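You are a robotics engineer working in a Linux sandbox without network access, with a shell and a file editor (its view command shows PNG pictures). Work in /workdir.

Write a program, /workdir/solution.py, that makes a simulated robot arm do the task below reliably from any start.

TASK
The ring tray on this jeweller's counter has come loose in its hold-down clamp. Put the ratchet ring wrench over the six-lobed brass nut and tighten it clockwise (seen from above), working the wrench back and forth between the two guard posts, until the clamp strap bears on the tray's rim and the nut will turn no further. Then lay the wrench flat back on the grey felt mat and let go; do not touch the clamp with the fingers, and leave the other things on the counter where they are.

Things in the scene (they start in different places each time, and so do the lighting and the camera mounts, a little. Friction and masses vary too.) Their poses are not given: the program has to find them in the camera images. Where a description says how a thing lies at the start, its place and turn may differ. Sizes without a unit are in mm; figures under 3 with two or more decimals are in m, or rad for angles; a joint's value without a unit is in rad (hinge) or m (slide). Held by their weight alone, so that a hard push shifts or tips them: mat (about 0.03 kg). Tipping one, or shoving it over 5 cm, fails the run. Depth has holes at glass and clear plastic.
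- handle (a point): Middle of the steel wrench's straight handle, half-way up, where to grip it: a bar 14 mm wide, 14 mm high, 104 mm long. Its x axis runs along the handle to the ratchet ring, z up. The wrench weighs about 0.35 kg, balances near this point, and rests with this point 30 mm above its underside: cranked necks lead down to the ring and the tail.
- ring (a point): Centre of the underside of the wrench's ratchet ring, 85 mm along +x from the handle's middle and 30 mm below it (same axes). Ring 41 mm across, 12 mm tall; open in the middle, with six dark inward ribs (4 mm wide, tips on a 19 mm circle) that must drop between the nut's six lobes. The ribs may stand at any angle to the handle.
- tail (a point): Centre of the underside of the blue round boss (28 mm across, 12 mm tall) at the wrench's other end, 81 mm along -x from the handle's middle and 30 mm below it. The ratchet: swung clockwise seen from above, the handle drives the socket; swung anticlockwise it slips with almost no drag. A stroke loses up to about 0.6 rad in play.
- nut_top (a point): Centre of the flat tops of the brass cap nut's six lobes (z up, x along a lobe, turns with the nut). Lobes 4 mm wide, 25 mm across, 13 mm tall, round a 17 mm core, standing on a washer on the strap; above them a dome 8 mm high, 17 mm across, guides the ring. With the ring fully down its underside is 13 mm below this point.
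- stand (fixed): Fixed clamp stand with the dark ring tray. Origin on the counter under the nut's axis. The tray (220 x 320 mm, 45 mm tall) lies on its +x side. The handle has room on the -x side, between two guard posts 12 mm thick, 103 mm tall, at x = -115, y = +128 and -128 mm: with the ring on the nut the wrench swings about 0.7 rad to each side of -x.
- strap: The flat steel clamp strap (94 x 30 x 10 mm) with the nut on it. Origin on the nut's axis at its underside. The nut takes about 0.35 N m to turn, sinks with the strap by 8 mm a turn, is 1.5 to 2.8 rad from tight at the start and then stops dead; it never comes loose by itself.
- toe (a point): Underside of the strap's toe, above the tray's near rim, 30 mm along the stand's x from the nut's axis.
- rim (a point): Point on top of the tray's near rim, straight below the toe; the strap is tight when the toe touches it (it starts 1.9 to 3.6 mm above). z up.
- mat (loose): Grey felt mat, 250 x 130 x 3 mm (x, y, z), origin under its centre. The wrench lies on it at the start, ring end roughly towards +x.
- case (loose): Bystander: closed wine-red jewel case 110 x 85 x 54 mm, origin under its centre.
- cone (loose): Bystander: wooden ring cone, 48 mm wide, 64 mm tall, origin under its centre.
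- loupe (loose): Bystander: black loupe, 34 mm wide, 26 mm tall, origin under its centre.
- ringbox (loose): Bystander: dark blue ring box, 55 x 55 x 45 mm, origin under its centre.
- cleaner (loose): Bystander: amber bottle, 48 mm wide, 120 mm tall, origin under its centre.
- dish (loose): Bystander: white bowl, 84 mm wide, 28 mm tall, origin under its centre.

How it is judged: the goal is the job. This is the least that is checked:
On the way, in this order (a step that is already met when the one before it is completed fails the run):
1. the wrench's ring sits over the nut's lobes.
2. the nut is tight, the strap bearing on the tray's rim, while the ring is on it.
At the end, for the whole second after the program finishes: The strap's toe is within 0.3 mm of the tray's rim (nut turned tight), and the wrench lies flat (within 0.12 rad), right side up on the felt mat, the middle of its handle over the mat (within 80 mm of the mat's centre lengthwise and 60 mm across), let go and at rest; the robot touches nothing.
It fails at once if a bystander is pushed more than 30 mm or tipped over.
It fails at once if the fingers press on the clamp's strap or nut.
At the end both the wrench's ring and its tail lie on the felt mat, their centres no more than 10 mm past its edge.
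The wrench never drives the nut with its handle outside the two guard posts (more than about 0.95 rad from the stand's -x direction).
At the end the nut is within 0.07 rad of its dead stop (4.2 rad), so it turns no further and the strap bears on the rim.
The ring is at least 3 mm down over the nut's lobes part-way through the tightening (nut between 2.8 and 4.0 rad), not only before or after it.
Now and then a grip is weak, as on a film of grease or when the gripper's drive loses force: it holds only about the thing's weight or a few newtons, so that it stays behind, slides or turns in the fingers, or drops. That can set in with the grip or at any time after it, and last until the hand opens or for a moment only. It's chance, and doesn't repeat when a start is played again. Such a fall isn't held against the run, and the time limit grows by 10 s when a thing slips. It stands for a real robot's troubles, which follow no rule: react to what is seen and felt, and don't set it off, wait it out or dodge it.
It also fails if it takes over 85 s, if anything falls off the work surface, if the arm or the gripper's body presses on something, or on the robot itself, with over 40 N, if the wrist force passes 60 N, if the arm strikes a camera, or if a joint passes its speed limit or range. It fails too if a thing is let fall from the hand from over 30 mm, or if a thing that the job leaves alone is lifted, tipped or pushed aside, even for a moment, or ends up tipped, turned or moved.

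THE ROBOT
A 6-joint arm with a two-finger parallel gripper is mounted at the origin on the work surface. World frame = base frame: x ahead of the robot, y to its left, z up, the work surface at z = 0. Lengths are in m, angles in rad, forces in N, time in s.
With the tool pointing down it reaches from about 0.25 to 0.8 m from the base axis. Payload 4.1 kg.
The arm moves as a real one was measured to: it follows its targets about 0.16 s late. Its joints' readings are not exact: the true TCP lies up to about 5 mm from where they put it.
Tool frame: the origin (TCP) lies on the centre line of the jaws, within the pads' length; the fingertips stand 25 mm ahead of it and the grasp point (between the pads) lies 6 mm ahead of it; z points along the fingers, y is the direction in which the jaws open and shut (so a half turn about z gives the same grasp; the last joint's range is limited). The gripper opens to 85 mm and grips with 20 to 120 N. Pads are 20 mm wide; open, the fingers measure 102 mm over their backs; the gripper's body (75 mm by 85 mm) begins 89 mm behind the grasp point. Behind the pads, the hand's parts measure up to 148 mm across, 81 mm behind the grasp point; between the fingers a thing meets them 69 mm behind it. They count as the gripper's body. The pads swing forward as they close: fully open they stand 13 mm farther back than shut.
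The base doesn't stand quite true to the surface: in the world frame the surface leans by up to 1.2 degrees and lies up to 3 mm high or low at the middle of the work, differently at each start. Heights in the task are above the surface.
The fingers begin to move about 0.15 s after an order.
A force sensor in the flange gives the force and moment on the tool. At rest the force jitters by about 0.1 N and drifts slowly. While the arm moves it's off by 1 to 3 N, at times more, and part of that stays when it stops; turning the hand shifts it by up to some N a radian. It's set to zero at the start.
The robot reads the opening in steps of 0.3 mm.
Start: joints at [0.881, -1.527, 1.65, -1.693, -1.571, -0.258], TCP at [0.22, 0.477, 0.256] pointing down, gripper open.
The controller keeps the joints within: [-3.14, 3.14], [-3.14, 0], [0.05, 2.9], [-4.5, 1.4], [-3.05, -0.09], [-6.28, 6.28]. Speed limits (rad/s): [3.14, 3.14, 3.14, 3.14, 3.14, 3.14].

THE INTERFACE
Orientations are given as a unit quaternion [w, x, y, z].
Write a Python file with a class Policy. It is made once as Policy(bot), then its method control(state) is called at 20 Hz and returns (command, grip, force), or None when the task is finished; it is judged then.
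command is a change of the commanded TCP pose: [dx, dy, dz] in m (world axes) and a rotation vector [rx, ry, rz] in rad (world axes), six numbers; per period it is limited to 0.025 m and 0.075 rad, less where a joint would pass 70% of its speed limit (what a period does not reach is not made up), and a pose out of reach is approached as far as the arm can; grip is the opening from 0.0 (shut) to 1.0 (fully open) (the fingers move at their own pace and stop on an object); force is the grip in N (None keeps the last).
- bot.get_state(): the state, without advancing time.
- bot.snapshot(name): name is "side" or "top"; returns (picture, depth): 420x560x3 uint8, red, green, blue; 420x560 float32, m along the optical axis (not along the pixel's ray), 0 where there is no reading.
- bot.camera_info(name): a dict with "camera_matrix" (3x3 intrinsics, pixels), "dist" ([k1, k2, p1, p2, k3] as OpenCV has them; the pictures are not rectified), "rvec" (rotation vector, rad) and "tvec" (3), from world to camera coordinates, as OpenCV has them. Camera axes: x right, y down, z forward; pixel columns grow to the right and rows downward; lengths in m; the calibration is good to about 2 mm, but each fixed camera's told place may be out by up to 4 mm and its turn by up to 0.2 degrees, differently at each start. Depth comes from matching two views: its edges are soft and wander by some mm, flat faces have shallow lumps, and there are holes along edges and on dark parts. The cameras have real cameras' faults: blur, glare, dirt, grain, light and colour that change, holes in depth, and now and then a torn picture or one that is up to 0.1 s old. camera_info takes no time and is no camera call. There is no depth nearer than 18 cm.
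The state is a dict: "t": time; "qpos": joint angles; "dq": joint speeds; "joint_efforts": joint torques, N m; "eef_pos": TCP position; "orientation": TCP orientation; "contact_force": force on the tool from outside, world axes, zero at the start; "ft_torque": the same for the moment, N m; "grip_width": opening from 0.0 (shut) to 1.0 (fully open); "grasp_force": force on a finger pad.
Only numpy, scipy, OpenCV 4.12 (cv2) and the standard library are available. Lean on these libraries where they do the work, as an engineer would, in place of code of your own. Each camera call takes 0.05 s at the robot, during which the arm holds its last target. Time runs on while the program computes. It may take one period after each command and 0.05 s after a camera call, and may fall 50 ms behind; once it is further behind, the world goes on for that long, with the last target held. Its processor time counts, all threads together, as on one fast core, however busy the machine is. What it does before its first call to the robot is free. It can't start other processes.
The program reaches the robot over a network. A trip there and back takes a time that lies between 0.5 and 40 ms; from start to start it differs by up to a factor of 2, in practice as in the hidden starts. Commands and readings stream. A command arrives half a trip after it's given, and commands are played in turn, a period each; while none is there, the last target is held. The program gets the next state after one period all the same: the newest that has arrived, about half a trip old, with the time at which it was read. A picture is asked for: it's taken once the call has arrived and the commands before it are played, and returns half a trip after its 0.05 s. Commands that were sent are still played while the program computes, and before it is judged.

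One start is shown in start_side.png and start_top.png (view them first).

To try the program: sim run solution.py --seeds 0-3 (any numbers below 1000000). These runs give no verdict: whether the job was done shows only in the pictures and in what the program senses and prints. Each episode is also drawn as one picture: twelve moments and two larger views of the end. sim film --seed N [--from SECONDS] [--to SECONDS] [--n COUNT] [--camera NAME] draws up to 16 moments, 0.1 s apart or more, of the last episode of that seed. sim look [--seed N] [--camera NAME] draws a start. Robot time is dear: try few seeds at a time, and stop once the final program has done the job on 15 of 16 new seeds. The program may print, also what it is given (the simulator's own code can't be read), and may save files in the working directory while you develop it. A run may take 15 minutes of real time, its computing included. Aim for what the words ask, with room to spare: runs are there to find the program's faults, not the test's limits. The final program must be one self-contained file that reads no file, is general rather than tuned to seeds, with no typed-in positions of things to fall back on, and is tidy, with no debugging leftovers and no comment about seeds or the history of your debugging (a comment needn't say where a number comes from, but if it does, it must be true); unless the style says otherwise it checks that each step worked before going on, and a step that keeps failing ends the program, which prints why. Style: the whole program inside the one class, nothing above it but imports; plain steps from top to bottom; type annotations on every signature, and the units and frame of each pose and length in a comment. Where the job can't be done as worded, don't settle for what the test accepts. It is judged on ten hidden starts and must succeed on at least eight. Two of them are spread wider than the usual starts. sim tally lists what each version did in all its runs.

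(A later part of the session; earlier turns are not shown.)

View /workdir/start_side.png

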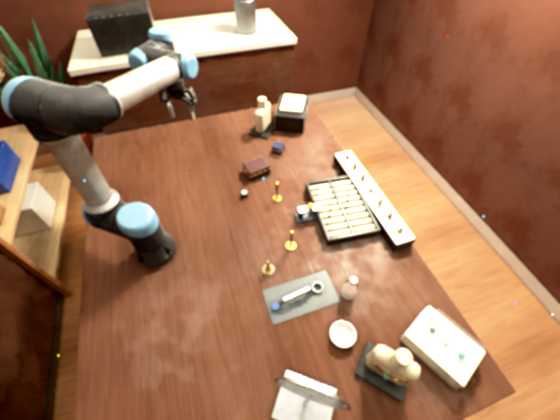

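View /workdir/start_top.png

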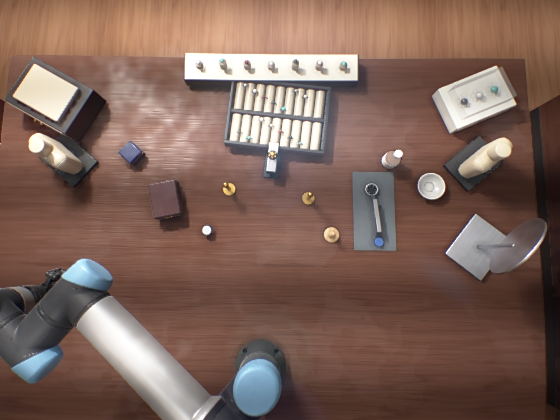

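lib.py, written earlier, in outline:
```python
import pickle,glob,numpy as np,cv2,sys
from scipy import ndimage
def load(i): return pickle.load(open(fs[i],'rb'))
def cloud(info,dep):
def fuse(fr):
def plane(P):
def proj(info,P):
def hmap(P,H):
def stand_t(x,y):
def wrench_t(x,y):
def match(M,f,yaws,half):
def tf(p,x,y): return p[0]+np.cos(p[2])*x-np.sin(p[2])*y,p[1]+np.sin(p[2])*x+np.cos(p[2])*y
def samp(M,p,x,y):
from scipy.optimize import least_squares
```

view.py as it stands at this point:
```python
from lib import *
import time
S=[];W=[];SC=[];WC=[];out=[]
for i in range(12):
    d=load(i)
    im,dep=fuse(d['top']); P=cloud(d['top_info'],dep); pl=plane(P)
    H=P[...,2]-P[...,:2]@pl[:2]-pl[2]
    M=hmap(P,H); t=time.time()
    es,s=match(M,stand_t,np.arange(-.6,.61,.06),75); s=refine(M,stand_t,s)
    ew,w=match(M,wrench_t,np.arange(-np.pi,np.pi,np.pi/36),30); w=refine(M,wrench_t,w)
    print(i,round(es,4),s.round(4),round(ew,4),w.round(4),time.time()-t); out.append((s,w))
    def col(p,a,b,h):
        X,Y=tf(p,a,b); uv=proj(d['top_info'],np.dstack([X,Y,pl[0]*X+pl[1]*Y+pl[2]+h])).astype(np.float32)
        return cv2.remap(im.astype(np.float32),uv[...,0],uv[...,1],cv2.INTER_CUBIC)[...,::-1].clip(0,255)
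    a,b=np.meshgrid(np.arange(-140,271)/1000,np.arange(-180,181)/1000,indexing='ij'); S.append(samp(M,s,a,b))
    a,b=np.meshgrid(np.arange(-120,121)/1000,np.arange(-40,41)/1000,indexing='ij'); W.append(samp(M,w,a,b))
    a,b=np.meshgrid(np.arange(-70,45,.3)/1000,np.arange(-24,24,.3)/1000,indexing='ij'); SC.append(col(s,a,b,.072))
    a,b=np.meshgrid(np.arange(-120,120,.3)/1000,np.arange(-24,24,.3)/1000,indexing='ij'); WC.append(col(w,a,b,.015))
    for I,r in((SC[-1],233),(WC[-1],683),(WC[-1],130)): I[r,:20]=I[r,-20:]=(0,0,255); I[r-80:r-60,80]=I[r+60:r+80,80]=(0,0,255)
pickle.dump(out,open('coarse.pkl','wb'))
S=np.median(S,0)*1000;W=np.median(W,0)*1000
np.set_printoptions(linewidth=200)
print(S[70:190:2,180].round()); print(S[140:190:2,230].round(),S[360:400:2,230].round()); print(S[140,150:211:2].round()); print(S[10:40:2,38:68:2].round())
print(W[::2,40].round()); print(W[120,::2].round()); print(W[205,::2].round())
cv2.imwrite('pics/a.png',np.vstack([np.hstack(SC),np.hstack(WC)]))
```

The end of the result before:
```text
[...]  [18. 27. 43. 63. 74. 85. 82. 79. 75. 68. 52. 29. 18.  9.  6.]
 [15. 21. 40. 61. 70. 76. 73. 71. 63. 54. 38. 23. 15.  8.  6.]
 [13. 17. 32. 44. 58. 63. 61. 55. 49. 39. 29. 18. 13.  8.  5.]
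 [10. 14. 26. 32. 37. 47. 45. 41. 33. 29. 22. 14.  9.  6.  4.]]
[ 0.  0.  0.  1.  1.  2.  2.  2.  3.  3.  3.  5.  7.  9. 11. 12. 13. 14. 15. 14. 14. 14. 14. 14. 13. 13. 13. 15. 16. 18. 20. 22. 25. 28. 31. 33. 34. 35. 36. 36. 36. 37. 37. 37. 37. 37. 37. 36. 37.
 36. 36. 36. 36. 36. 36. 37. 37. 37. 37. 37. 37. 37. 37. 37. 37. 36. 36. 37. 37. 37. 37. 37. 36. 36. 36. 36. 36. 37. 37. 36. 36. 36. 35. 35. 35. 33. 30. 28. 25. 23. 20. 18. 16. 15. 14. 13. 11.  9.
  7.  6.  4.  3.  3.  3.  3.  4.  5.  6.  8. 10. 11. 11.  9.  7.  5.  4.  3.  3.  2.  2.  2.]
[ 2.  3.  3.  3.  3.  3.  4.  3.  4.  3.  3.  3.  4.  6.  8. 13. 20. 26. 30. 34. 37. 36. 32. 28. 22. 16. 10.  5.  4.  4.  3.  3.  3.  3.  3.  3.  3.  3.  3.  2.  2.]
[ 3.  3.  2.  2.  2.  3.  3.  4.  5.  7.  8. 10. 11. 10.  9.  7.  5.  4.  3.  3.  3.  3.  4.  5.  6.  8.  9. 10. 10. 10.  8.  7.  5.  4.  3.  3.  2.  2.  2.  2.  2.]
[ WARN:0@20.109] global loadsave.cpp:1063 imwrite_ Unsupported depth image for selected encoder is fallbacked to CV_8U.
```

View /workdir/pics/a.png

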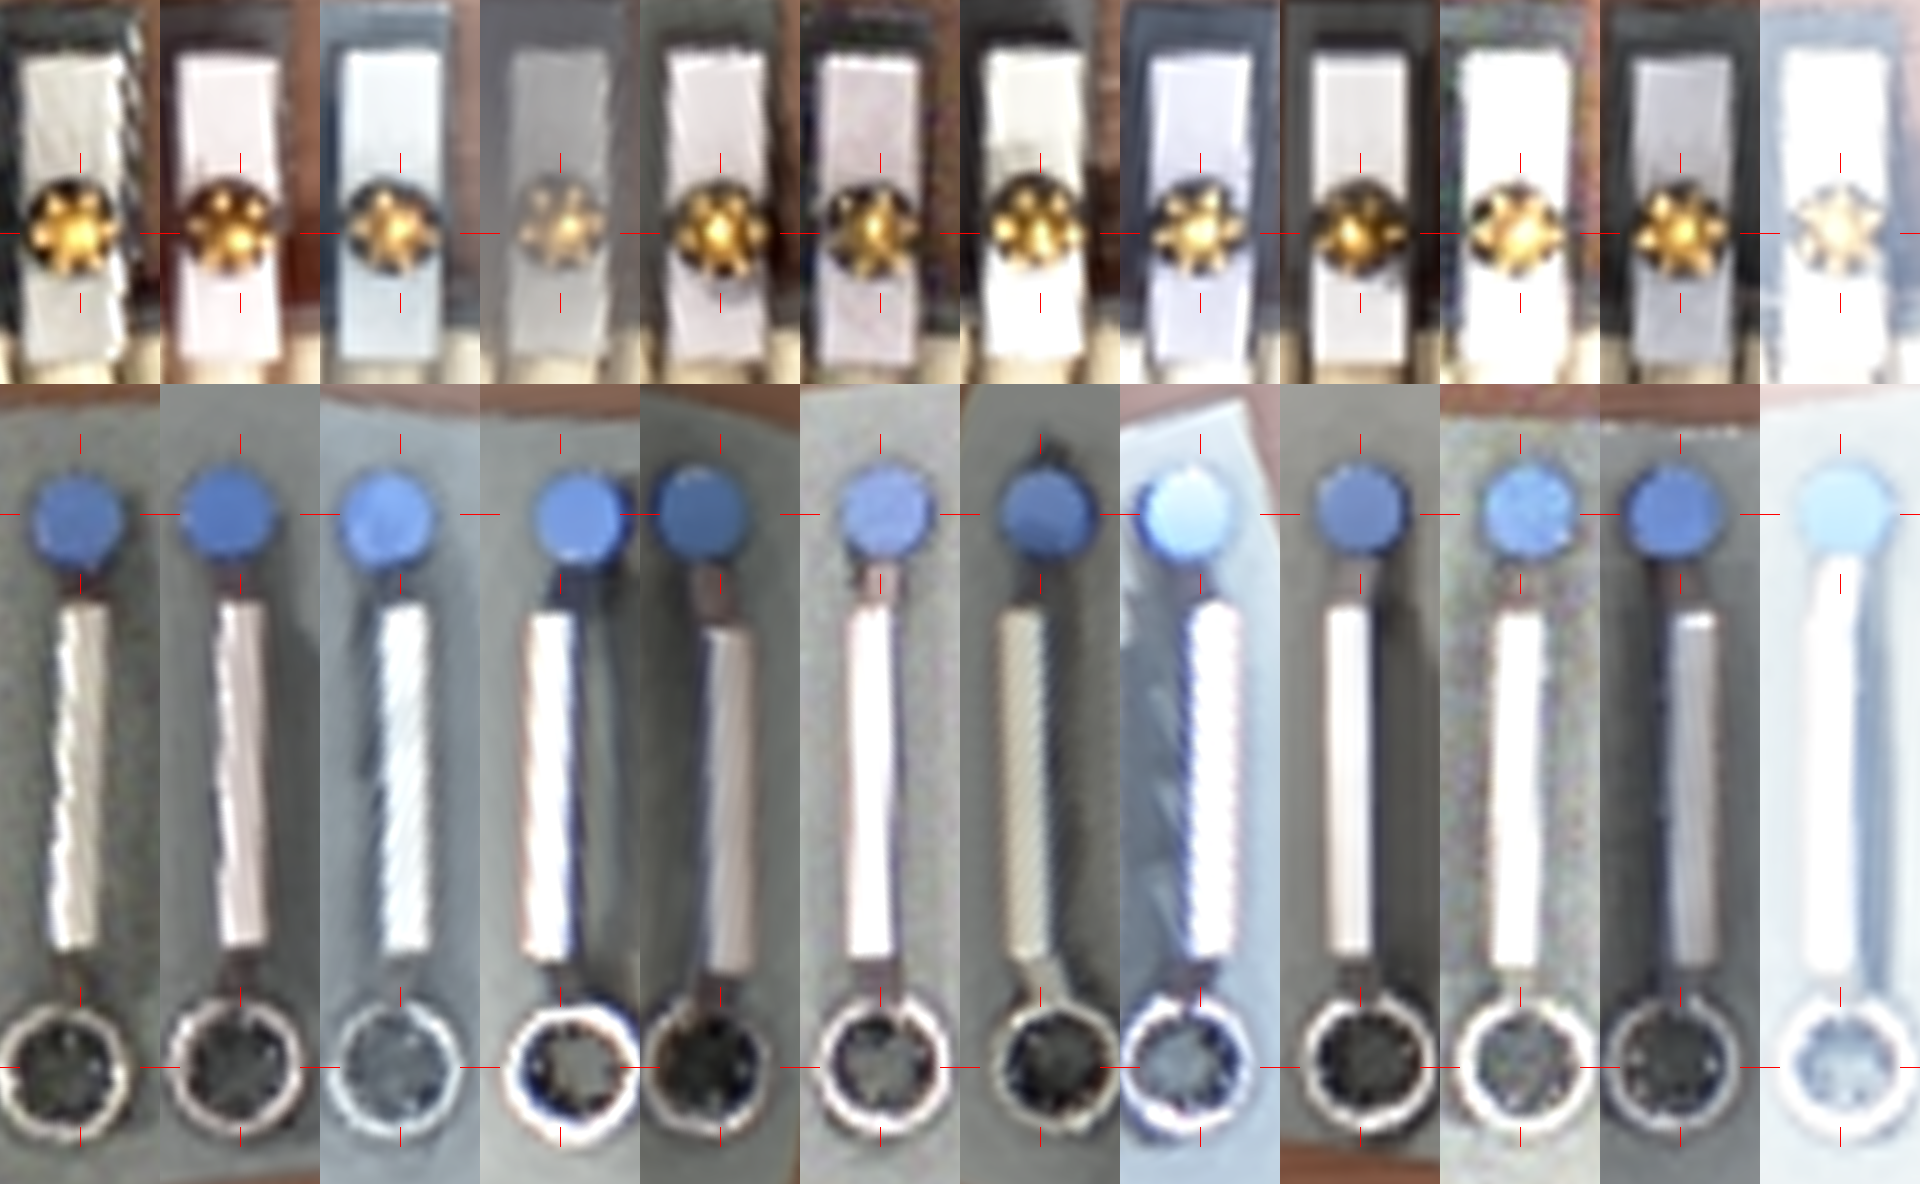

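```bash
cd /workdir; cat > exp.py <<'E'
import numpy as np, cv2, pickle, time
from scipy.spatial.transform import Rotation as Rot
from scipy import ndimage
class Policy:
    CELL=0.004; ORG=np.array([0.1,-0.65]); SHAPE=(220,325)
    def __init__(s,bot):
        s.bot=bot; s.log=[]; s.pics={}; s.tag=''
        s.cam={}; s.rays={}
        v,u=np.mgrid[:420,:560]
        for c in('top','side'):
            i=s.cam[c]=bot.camera_info(c)
            n=cv2.undistortPoints(np.dstack([u,v]).reshape(-1,1,2).astype(np.float32),i['camera_matrix'],i['dist']).reshape(-1,2)
            s.rays[c]=np.c_[n,np.ones(len(n))]
        s.g=s.run(); s.grip=1.; s.force=100
    def control(s,st):
        s.st=st
        try: r=next(s.g)
        except StopIteration:
            pickle.dump(dict(log=s.log,pics=s.pics,cam=s.cam,R=s.R,o=s.o,nut=s.nut),open('/workdir/data/e_%d.pkl'%int(s.nut[0]*1000),'wb')); return None
        s.log.append((s.tag,s.cmd.copy(),st)); return r
    def look(s,c,n):
        fr=[s.bot.snapshot(c) for _ in range(n)]
        s.pics[s.tag+c]=fr
        im=np.mean([f[0] for f in fr],0,dtype=np.float32); D=np.array([f[1] for f in fr]).reshape(n,-1); k=(D>0).sum(0)
        ok=k>=n/2; i=s.cam[c]
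        return im,(s.rays[c][ok]*(D.sum(0)[ok]/k[ok])[:,None]-i['tvec'])@cv2.Rodrigues(i['rvec'])[0]
    def hmap(s,P):
        ij=np.round((P[:,:2]-s.ORG)/s.CELL).astype(int); k=((ij>=0)&(ij<s.SHAPE)).all(1)
        idx=np.ravel_multi_index(ij[k].T,s.SHAPE); N=np.prod(s.SHAPE)
        a=np.bincount(idx,P[k,2],N).reshape(s.SHAPE); n=np.bincount(idx,None,N).reshape(s.SHAPE).astype(float)
        g=lambda x:cv2.GaussianBlur(x,(0,0),1.5)*.02+x
        return (g(a)/(g(n)+1e-9)).astype(np.float32)
    def stand_t(s,x,y):
        h=np.zeros_like(x)
        h[(x>24)&(x<244)&(abs(y)<160)]=38
        h[(x>-55)&(x<39)&(abs(y)<15)]=58
        h[np.hypot(x,y)<12]=76
        h[np.hypot(x+115,abs(y)-128)<7]=90
        return h/1000,(x>-130)&(x<244)&(abs(y)<175)&((x>10)|(abs(y)<35)|(np.hypot(x+115,abs(y)-128)<15))
    def wrench_t(s,x,y):
        h=np.zeros_like(x)+3
        h[(abs(np.hypot(x-85,y)-16)<4.5)|(np.hypot(x+81,y)<14)]=15
        h[(abs(x)<68)&(abs(y)<7)]=np.minimum(40,40-(abs(x)-52)*1.5)[(abs(x)<68)&(abs(y)<7)]
        return h/1000,(abs(x)<112)&(abs(y)<26)
    def match(s,M,f,yaws,half):
        best=(1e9,); g=np.arange(-half,half+1)*4.; a,b=np.meshgrid(g,g,indexing='ij')
        Mp=cv2.copyMakeBorder(np.clip(M,0,.1),half,half,half,half,cv2.BORDER_CONSTANT,value=0)
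        for t in yaws:
            h,m=f(np.cos(t)*a+np.sin(t)*b,-np.sin(t)*a+np.cos(t)*b)
            r=cv2.matchTemplate(Mp,cv2.GaussianBlur(h.astype(np.float32),(0,0),0.8),cv2.TM_SQDIFF,mask=m.astype(np.float32))/m.sum()
            ij=np.unravel_index(r.argmin(),r.shape)
            if r[ij]<best[0]: best=(r[ij],s.ORG+np.array(ij)*s.CELL,t)
        return best[1:]
    def disc(s,im,c,xy,h,w,prof,R):
        g=np.arange(-R-12,R+12.1,.5)/1000; a,b=np.meshgrid(g,g,indexing='ij')
        P=np.dstack([a+xy[0],b+xy[1],a*0+h]).reshape(-1,3)@s.R.T+s.o; i=s.cam[c]
        uv=cv2.projectPoints(P,i['rvec'],i['tvec'],i['camera_matrix'],i['dist'])[0].reshape(*a.shape,2).astype(np.float32)
        p=cv2.remap(im@np.float32(w),uv,None,cv2.INTER_CUBIC)
        r=np.hypot(a,b)[24:-24,24:-24]*1000
        t=np.interp(r,*prof).astype(np.float32)
        sc=cv2.matchTemplate(p,t,cv2.TM_CCOEFF_NORMED,mask=(r<=R).astype(np.float32))
        ij=np.unravel_index(sc.argmax(),sc.shape); d=(np.array(ij)-24)*.0005; print('disc',d,sc[ij].round(2))
        return xy+d
    def step(s,new):
        d=new-s.cmd; s.cmd=new.copy()
        return np.r_[s.R@d[:3],s.R[:,2]*d[3]],s.grip,s.force
    def move(s,goal,v=.35,w=1.2):
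        a=s.cmd.copy(); d=np.array(goal)-a; n=int(max(np.linalg.norm(d[:3])/v*1.57,abs(d[3])/w*1.2,.3)*20)+1
        for k in range(1,n+1):
            u=k/n; yield s.step(a+d*(1-np.cos(np.pi*u))/2 if abs(d[3])/n*1.57<.074 else a+d*u)
    def wait(s,t):
        for _ in range(int(t*20)): yield s.step(s.cmd)
    def at(s,xy,h,yaw): return np.r_[xy-.085*np.array([np.cos(yaw),np.sin(yaw)]),h+.038,yaw]
    def run(s):
        im,P=s.look('top',6)
        Q=P[(P[:,0]>.2)&(P[:,0]<.8)&(abs(P[:,1])<.5)&(abs(P[:,2])<.03)][::5]; A=np.c_[Q[:,:2],np.ones(len(Q))]; k=np.ones(len(Q),bool)
        for t in(.01,.005,.003,.002): c=np.linalg.lstsq(A[k],Q[k,2],rcond=None)[0]; k=abs(A@c-Q[:,2])<t
        s.R=Rot.from_rotvec([c[1],-c[0],0]).as_matrix(); s.o=np.array([0,0,c[2]])
        M=s.hmap((P-s.o)@s.R)
        nut,sy=s.match(M,s.stand_t,np.arange(-.6,.61,.04),75); w,wy=s.match(M,s.wrench_t,np.arange(-np.pi/2,1.5*np.pi,np.pi/36),30)
        u=np.array([np.cos(wy),np.sin(wy)])
        s.nut=nut=s.disc(im,'top',nut,.069,[1,0,-1],([9,13],[1,0]),20)
        ring=s.disc(im,'top',w+.085*u,.015,[1,1,1],([14,17,19.5,22],[-1,1,1,-.5]),24)
        tail=s.disc(im,'top',w-.081*u,.011,[-1,0,1],([12,16],[1,0]),20)
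        print(nut,sy,ring,tail,np.linalg.norm(ring-tail),s.bot.get_state()['t'])
        d=ring-tail; wy=(np.arctan2(d[1],d[0])+np.pi/2)%(2*np.pi)-np.pi/2
        Rt=Rot.from_quat(s.st['orientation'],scalar_first=True); X=s.R.T@Rt.as_matrix()[:,0]; y0=np.arctan2(X[1],X[0])
        s.cmd=np.r_[(s.st['eef_pos']-s.o)@s.R,y0]
        want=Rot.from_matrix(s.R)*Rot.from_euler('xz',[np.pi,y0])
        yield np.r_[0,0,0,(want*Rt.inv()).as_rotvec()],1.,100
        s.grip=.55; s.tag='go'
        yield from s.move(s.at(ring,.14,wy)); yield from s.move(s.at(ring,.003,wy),.2); yield from s.wait(.5)
        s.tag='close'; s.grip=0; yield from s.wait(1.2)
        s.tag='lift'; yield from s.move(s.at(ring,.125,wy),.2); yield from s.wait(.5)
        s.tag='carry'; yield from s.move(s.at(nut,.125,sy)); yield from s.wait(.5)
        for a in(0,-.55,.55):
            s.tag='hover%.1f'%a; yield from s.move(s.at(nut,.095,sy+a)); yield from s.wait(.6)
            s.look('top',4); s.look('side',4)
        s.tag='free'
        for rate in(.02,.04):
          for a in np.r_[np.arange(.55,-.55,-rate),np.arange(-.55,.55,rate)]: yield s.step(s.at(nut,.095,sy+a))
        yield from s.wait(.6)
        s.tag='down'; F0=np.mean([l[2]['contact_force'] for l in s.log[-4:]],0); h=.095
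        while h>.055 and (s.st['contact_force']-F0)[2]<4: h-=.0004; yield s.step(s.at(nut,h,sy+.55))
        print('h',h); s.tag='hold'; yield from s.wait(1); s.look('top',4); s.look('side',4)
        s.tag='up'; yield from s.move(s.at(nut,.125,sy+.55),.05)
        yield from s.move(s.at(ring,.125,wy)); yield from s.move(s.at(ring,.015,wy),.2); yield from s.wait(.5)
        s.tag='put'; F0=np.mean([l[2]['contact_force'] for l in s.log[-4:]],0); h=.015
        while h>-.005 and (s.st['contact_force']-F0)[2]<6: h-=.0005; yield s.step(s.at(ring,h,wy))
        yield from s.wait(.5); s.grip=.55; yield from s.wait(1)
E
sim run exp.py --seeds 0,4 ; ls data pics
```

```text
seed 0: ran (37.78 s, 0.79 s of it while the program computed)
  peaks (forces smoothed over 0.04 s; joint_speed as a share of its limit): {'wrist_N': 19.71, 'joint_speed': 0.49}
  printed:
    disc [-0.003  -0.0005] 0.9
    disc [ 0.    -0.004] 0.89
    disc [ 0.    -0.009] 0.97
    [0.525  0.0775] 0.20000000000000073 [0.36332345 0.37340824] [0.52869177 0.35394038] 0.1665102955764631 1.0583
    h 0.0778000000000001
seed 4: stopped at 34.59 s: the force at the wrist passed 60 N (34.59 s, 0.79 s of it while the program computed)
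  peaks (forces smoothed over 0.04 s; joint_speed as a share of its limit): {'wrist_N': 67.51, 'joint_speed': 0.47}
  printed:
    disc [-0.0035  0.0005] 0.93
    disc [0.002 0.   ] 0.82
    disc [ 0.004  -0.0065] 0.97
    [ 0.6365 -0.0015] -0.19999999999999962 [0.53370866 0.3967601 ] [0.37223057 0.3614345 ] 0.16529691594039236 1.1333
    h 0.054600000000000246
seed 0 drawn, picture: /workdir/pics/film_14_0.png
seed 4 drawn, picture: /workdir/pics/film_14_4.png
2 run
data:
e_525.pkl
g0_31140.pkl
g10_79938.pkl
g11_80502.pkl
g1_31872.pkl
g2_32184.pkl
g3_32670.pkl
g4_62444.pkl
g5_62501.pkl
g6_62771.pkl
g7_63178.pkl
g8_78489.pkl
g9_79660.pkl

pics:
a.png
all.png
film_14_0.png
film_14_4.png
```

View /workdir/pics/film_14_4.png

```bash
cd /workdir; cat > plot.py <<'E'
import numpy as np,cv2
def plot(t,panels,tags,fn,W=1800,Hh=190):
    out=[]
    cols=[(0,0,220),(0,150,0),(220,0,0),(0,0,0),(200,0,200)]
    for name,Y in panels:
        Y=np.array(Y,float).reshape(len(t),-1); im=np.full((Hh,W,3),255,np.uint8); lo,hi=np.nanmin(Y),np.nanmax(Y)+1e-9
        fx=lambda x:50+(x-t[0])/(t[-1]-t[0])*(W-60); fy=lambda y:Hh-10-(y-lo)/(hi-lo)*(Hh-25)
        stp=10**np.floor(np.log10((hi-lo)/2)); stp*=2 if (hi-lo)/stp>10 else 1
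        for y in np.arange(np.ceil(lo/stp),hi/stp)*stp:
            cv2.line(im,(50,int(fy(y))),(W,int(fy(y))),(225,)*3); cv2.putText(im,'%.3g'%y,(0,int(fy(y))+4),0,.4,(0,0,0))
        for x in range(int(t[0])+1,int(t[-1])+1):
            cv2.line(im,(int(fx(x)),0),(int(fx(x)),Hh),(235,)*3)
            if t[-1]-t[0]<45 or x%2==0: cv2.putText(im,str(x),(int(fx(x)),Hh-1),0,.35,(0,0,0))
        for i in range(1,len(t)):
            if tags[i]!=tags[i-1]:
                cv2.line(im,(int(fx(t[i])),0),(int(fx(t[i])),Hh),(150,200,200))
                if not out: cv2.putText(im,tags[i],(int(fx(t[i])),22+i%3*10),0,.4,(0,80,80))
        for k in range(Y.shape[1]): cv2.polylines(im,[np.c_[fx(t),fy(Y[:,k])].astype(np.int32)],False,cols[k],1,cv2.LINE_AA)
        cv2.putText(im,name,(55,11),0,.5,(0,0,0)); out.append(im)
    cv2.imwrite(fn,np.vstack(out))
E
cat > view.py <<'E'
import pickle,numpy as np,cv2
from plot import plot
d=pickle.load(open('data/e_525.pkl','rb')); L=d['log']
g=lambda k:np.array([l[2][k] for l in L]); t=g('t'); c=np.array([l[1] for l in L]); p=(g('eef_pos')-d['o'])@d['R']
plot(t,[('F',g('contact_force')),('M',g('ft_torque')),('z',np.c_[c[:,2],p[:,2]]),('err',np.clip(p-c[:,:3],-.003,.003)*1000),('yaw',c[:,3]),('gf',g('grasp_force')),('w',np.clip(g('grip_width')*85,0,20))],[l[0] for l in L],'pics/a.png')
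r=[]
for c in('top','side'):
    r.append(np.hstack([cv2.resize(np.mean([f[0] for f in v],0).astype(np.uint8)[...,::-1][(slice(130,270),slice(170,310)) if c=='top' else (slice(130,270),slice(205,345))],None,fx=3.4,fy=3.4,interpolation=cv2.INTER_CUBIC) for k,v in d['pics'].items() if k.endswith(c) and k!=c]))
cv2.imwrite('pics/b.png',np.vstack(r))
E
python3 view.py
```

View /workdir/pics/a.png

View /workdir/pics/b.png

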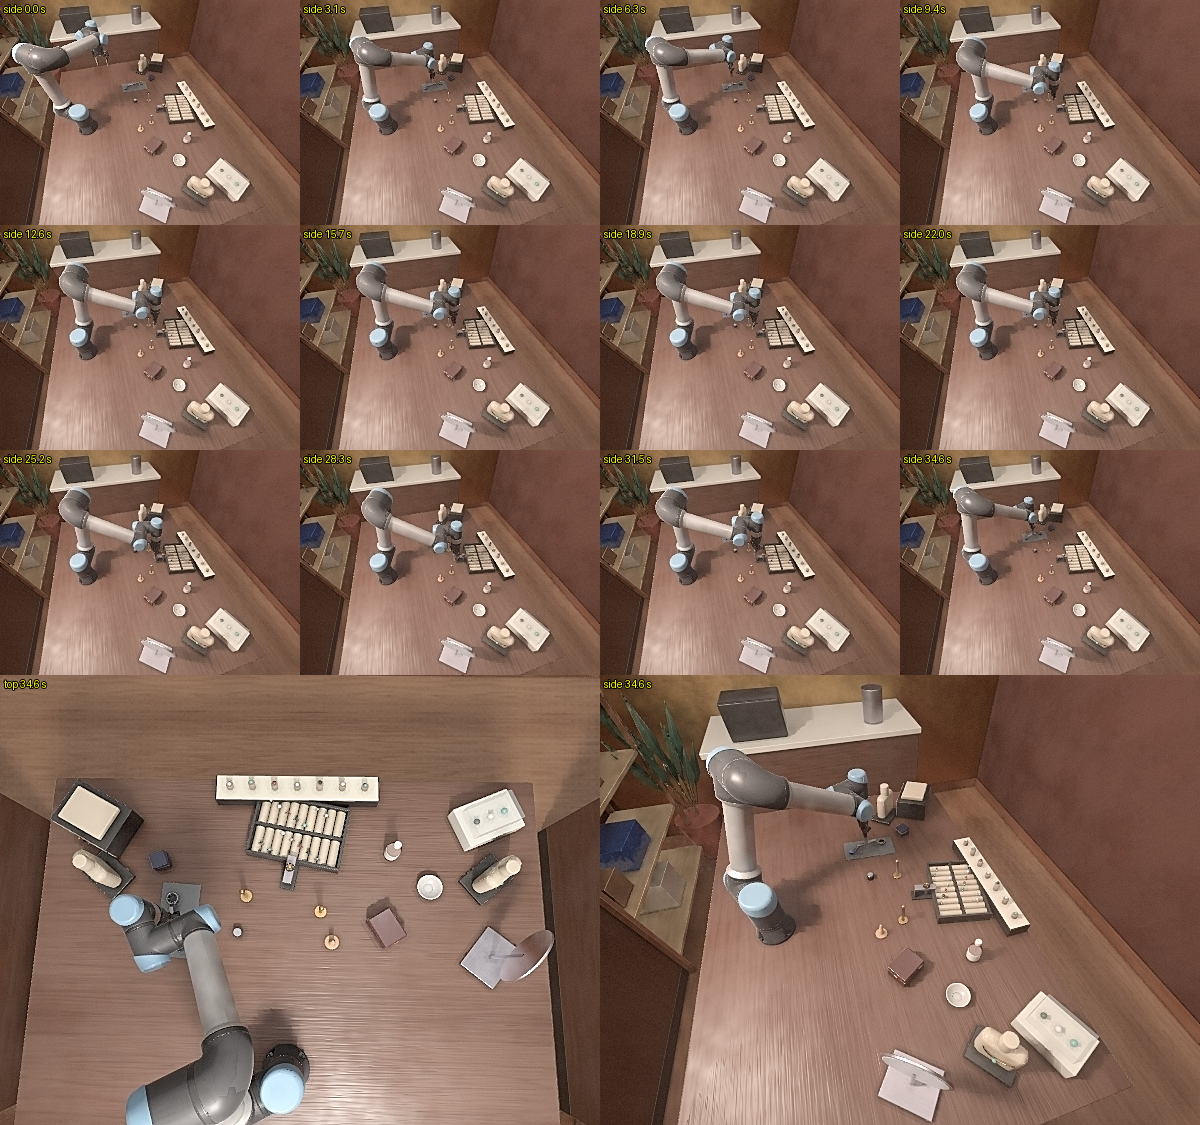

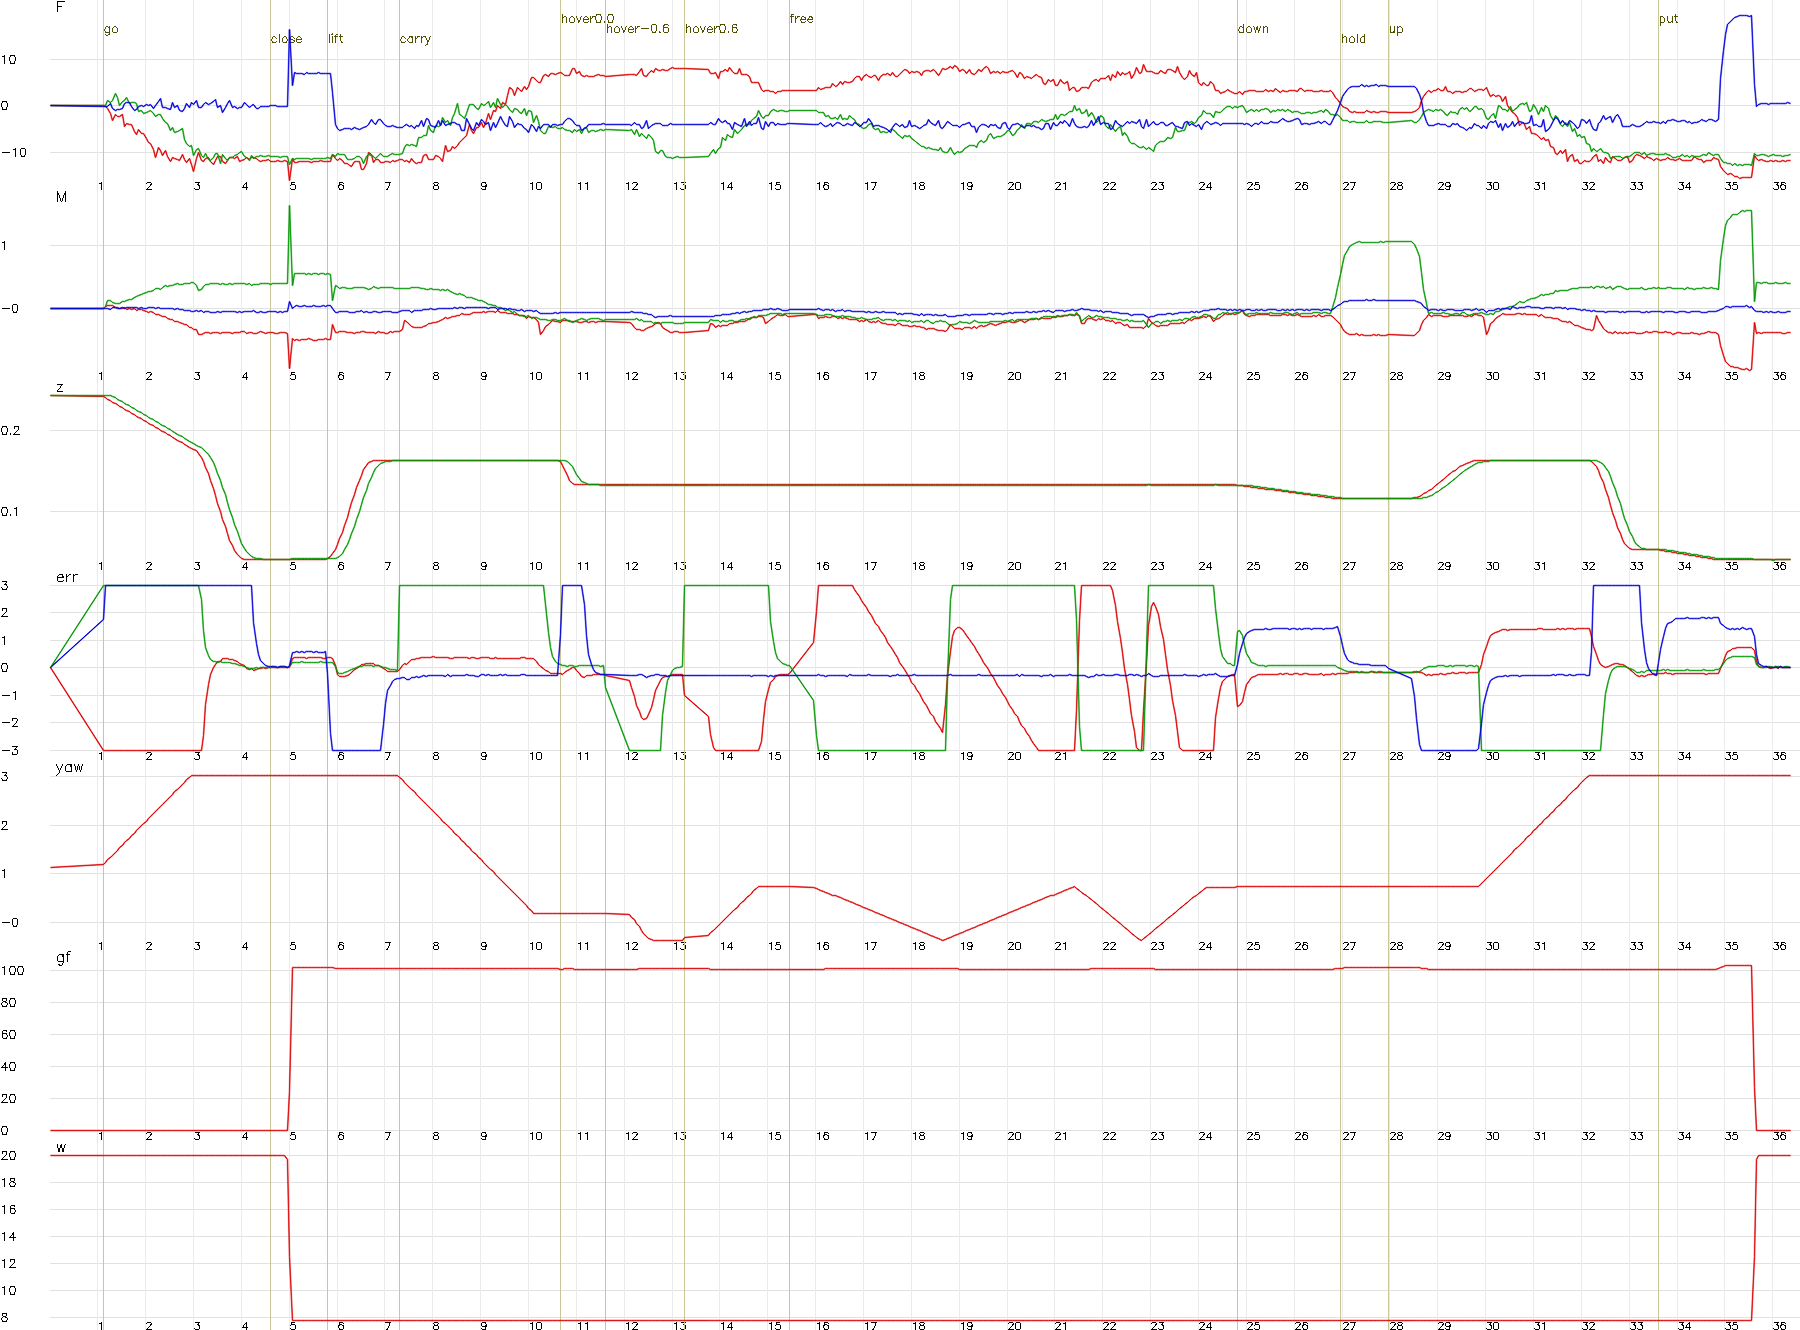

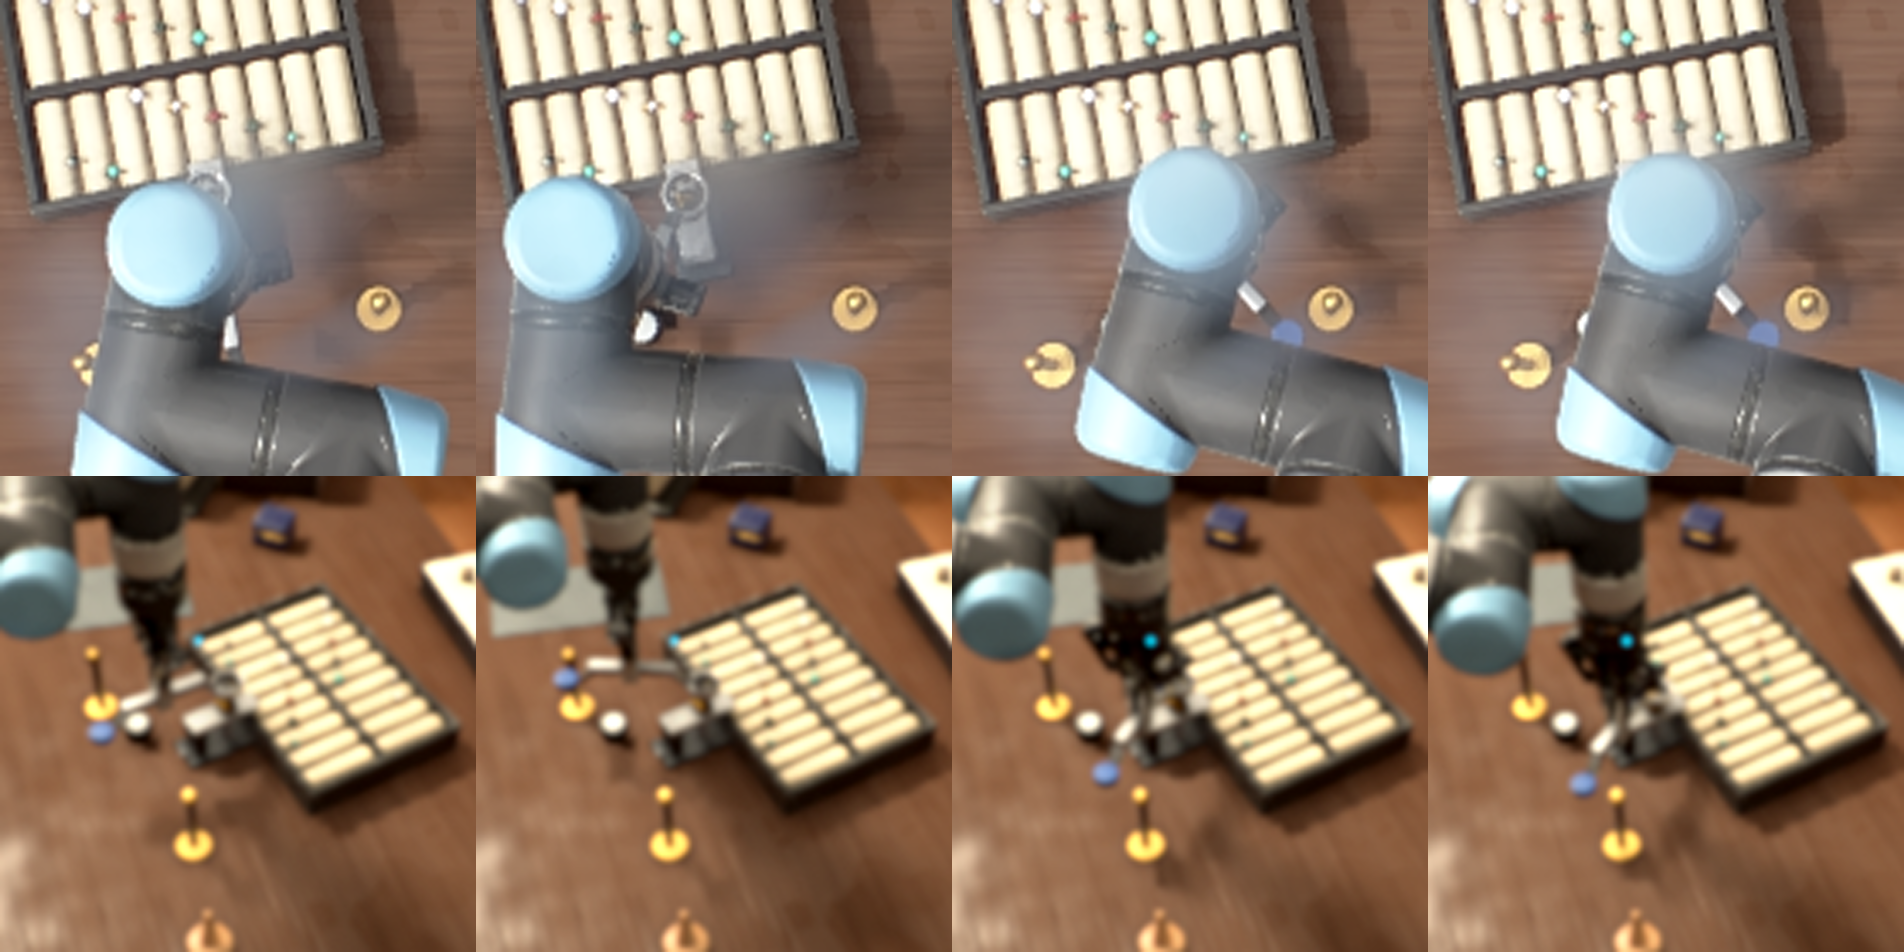

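```bash
cd /workdir; cat > view.py <<'E'
import pickle,numpy as np,cv2
from plot import plot
from scipy.spatial.transform import Rotation as Rot
np.set_printoptions(precision=3,suppress=True,linewidth=200)
d=pickle.load(open('data/e_525.pkl','rb')); L=d['log']
g=lambda k:np.array([l[2][k] for l in L]); t=g('t'); c=np.array([l[1] for l in L]); p=(g('eef_pos')-d['o'])@d['R']
R=Rot.from_quat(g('orientation'),scalar_first=True).as_matrix(); yaw=np.unwrap(np.arctan2(R[:,1,0],R[:,0,0]))
W=np.c_[g('contact_force'),g('ft_torque')]
free=((t>6.5)&(t<26.5))|((t>29)&(t<34.5))
A=np.c_[np.cos(yaw),np.sin(yaw),yaw*0+1]
for name,k in(('all',free),('carry',(t>6.5)&(t<15.5))):
    co=np.linalg.lstsq(A[k],W[k],rcond=None)[0]; r=W-A@co; print(co,r[free].std(0))
for a,b in((27.3,28.3),(35.2,35.5),(5.2,5.7)):
    k=(t>a)&(t<b); w=r[k].mean(0); y=yaw[k].mean(); Rz=Rot.from_euler('z',y).as_matrix(); print(w[:3]@Rz,w[3:]@Rz)
r2=np.array([np.r_[w[:3]@Rot.from_euler('z',y).as_matrix(),w[3:]@Rot.from_euler('z',y).as_matrix()] for w,y in zip(r,yaw)])
plot(t,[('F',r2[:,:3].clip(-5,5)),('M',r2[:,3:].clip(-.3,.3)),('Mz',r2[:,5].clip(-.1,.1)),('yaw',yaw)],[l[0] for l in L],'pics/a.png',Hh=260)
k=(t>21.1)&(t<22); print(np.c_[t,c[:,3],yaw][k])
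k=(t>9.9)&(t<10.6); print(np.c_[t,c[:,3],yaw][k])
k=(t>4.5)&(t<5.3); print(np.c_[t,g('grip_width')*85,g('grasp_force'),W[:,2]][k])
from lib import *
im,dep=fuse(d['pics']['hover-0.6top']); P=(cloud(d['cam']['top'],dep)-d['o'])@d['R']
print(np.nan_to_num(P[176:198,221:243,2]*1000).round().astype(int))
E
python3 view.py 2>/dev/null
```

View /workdir/pics/a.png

```text
[[ 9.376  2.327 -0.147  0.065 -0.263 -0.012]
 [-2.421  9.294  0.034  0.232  0.08   0.094]
 [-2.025 -9.179 -3.887 -0.331  0.053 -0.079]] [0.572 0.675 0.619 0.042 0.016 0.008]
[[ 9.446  2.272  0.03   0.058 -0.263 -0.011]
 [-2.382  9.407  0.048  0.243  0.08   0.097]
 [-2.141 -9.141 -4.016 -0.327  0.054 -0.081]] [0.575 0.678 0.632 0.043 0.016 0.008]
[-4.912  1.283  8.262] [0.553 1.049 0.153]
[ 3.199  2.643 23.237] [ 0.747 -1.134  0.09 ]
[-0.001  1.012 10.976] [ 0.172 -0.209  0.091]
[[21.108  0.63   0.545]
 [21.158  0.65   0.565]
 [21.208  0.67   0.585]
 [21.258  0.69   0.605]
 [21.308  0.71   0.625]
 [21.358  0.73   0.645]
 [21.408  0.75   0.665]
 [21.458  0.71   0.685]
 [21.508  0.67   0.705]
 [21.558  0.63   0.716]
 [21.608  0.59   0.711]
 [21.658  0.55   0.691]
 [21.708  0.51   0.664]
 [21.758  0.47   0.631]
 [21.808  0.43   0.595]
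 [21.858  0.39   0.557]
 [21.908  0.35   0.518]
 [21.958  0.31   0.479]]
[[ 9.908  0.398  0.608]
 [ 9.958  0.349  0.559]
 [10.008  0.299  0.509]
 [10.058  0.25   0.46 ]
 [10.108  0.2    0.41 ]
 [10.158  0.2    0.361]
 [10.208  0.2    0.311]
 [10.258  0.2    0.268]
 [10.308  0.2    0.24 ]
 [10.358  0.2    0.223]
 [10.408  0.2    0.213]
 [10.458  0.2    0.207]
 [10.508  0.2    0.204]
 [10.558  0.2    0.202]]
[[  4.508  46.879   0.     -0.09 ]
 [  4.558  46.879   0.     -0.048]
 [  4.608  46.879   0.      0.063]
 [  4.658  46.879   0.      0.156]
 [  4.708  46.879   0.      0.084]
 [  4.758  46.879   0.     -0.1  ]
 [  4.808  41.879   0.     -0.032]
 [  4.858  34.691   0.     -0.159]
 [  4.908  27.19    0.     -0.172]
 [  4.958  19.689   0.     -0.029]
 [  5.008  12.501  23.816  16.348]
 [  5.058   7.813 101.513   4.29 ]
 [  5.108   7.813 101.863   7.09 ]
 [  5.158   7.813 101.862   6.84 ]
 [  5.208   7.813 101.862   6.812]
 [  5.258   7.813 101.861   6.958]]
[[ 34  30  32  33  26  28  33  41  43  46  47  50  50  46  38  29  30  36  37  36  38  40]
 [ 34  36  35  34  33  33  40  49  52  54  54  55  54  52  43  32  32  38  41  43  43  43]
 [ 35  34  36  37  37  44  51  55  57  60  64  64  67  63  53  41  39  45  46  42  43  42]
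 [ 34  38  38  35  41  50  58  67  77  78  80  82  82  80  68  56  47  46  45  43  40  40]
 [ 35  37  40  38  40  51  67  83  92  96  98  99  96  95  85  66  52  45  41  36  33  31]
 [ 39  41  40  44  45  60  83  93  97 100  99 100  99  99  95  83  58  40  30  24  23  21]
 [ 40  44  41  48  59  76  91  96  92  88  90  89  85  89  98  95  69  35  21  16  11   7]
 [ 43  47  46  52  70  87  99  96  81  72  73  74  71  82  95  99  77  36  15   8   7   3]
 [ 44  45  41  52  72  94  99  91  79  64  62  64  65  74  89  96  83  43  14   8   5   2]
 [ 31  30  38  53  78  97  92  82  71  64  63  64  63  67  79  95  89  55  24  11   5   4]
 [ 15  18  27  55  80  90  87  75  70  66  66  69  72  71  80  94  94  72  30  11   5   2]
 [  4   6  14  36  69  90  90  80  75  73  74  75  78  84  86  96  95  69  29  12   7   2]
 [  0   3   9  24   0  89  96  93  86  79  81  83  87  92  99 100  88  53  23  12  10   5]
 [  1   2   6  16   0  81  97 101  91  85  87  90  91  97 104 101  75  39  17   8  11   4]
 [ -1   4   3   7  28  68  94 102 100  98  95  97  99  99 101  91  65  28  11   8   7   5]
 [  0   0   2   6  23   0  87 100 104 104 104 103 101  99  94  81  56  25  13  12   9   6]
 [  0   1   6  16  35   0  93 106 106 103  99  96  94  90  81  68  53  31  13  11   7   5]
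 [  2   2  12  33   0  92 104 107 106  98  88  82  79  76  70  62  52  38  20  11  11   6]
 [ 10  10  27  57  92 105 112 111 104  99  76  66  63  66  63  58  55  44  23  13   8   6]
 [ 35  31  52   0 106 120 117 113 107  78  66  59  57  57  57  57  55  45  25  12  12   9]
 [  0   0   0 108 121 126 121 111  98  75  61  55  55  56  56  56  56  49  30  14   9   5]
 [  0   0 137 131 131 129 119 110  81  68  56  54  54  54  56  58  56  52  36  17   8   8]]
```

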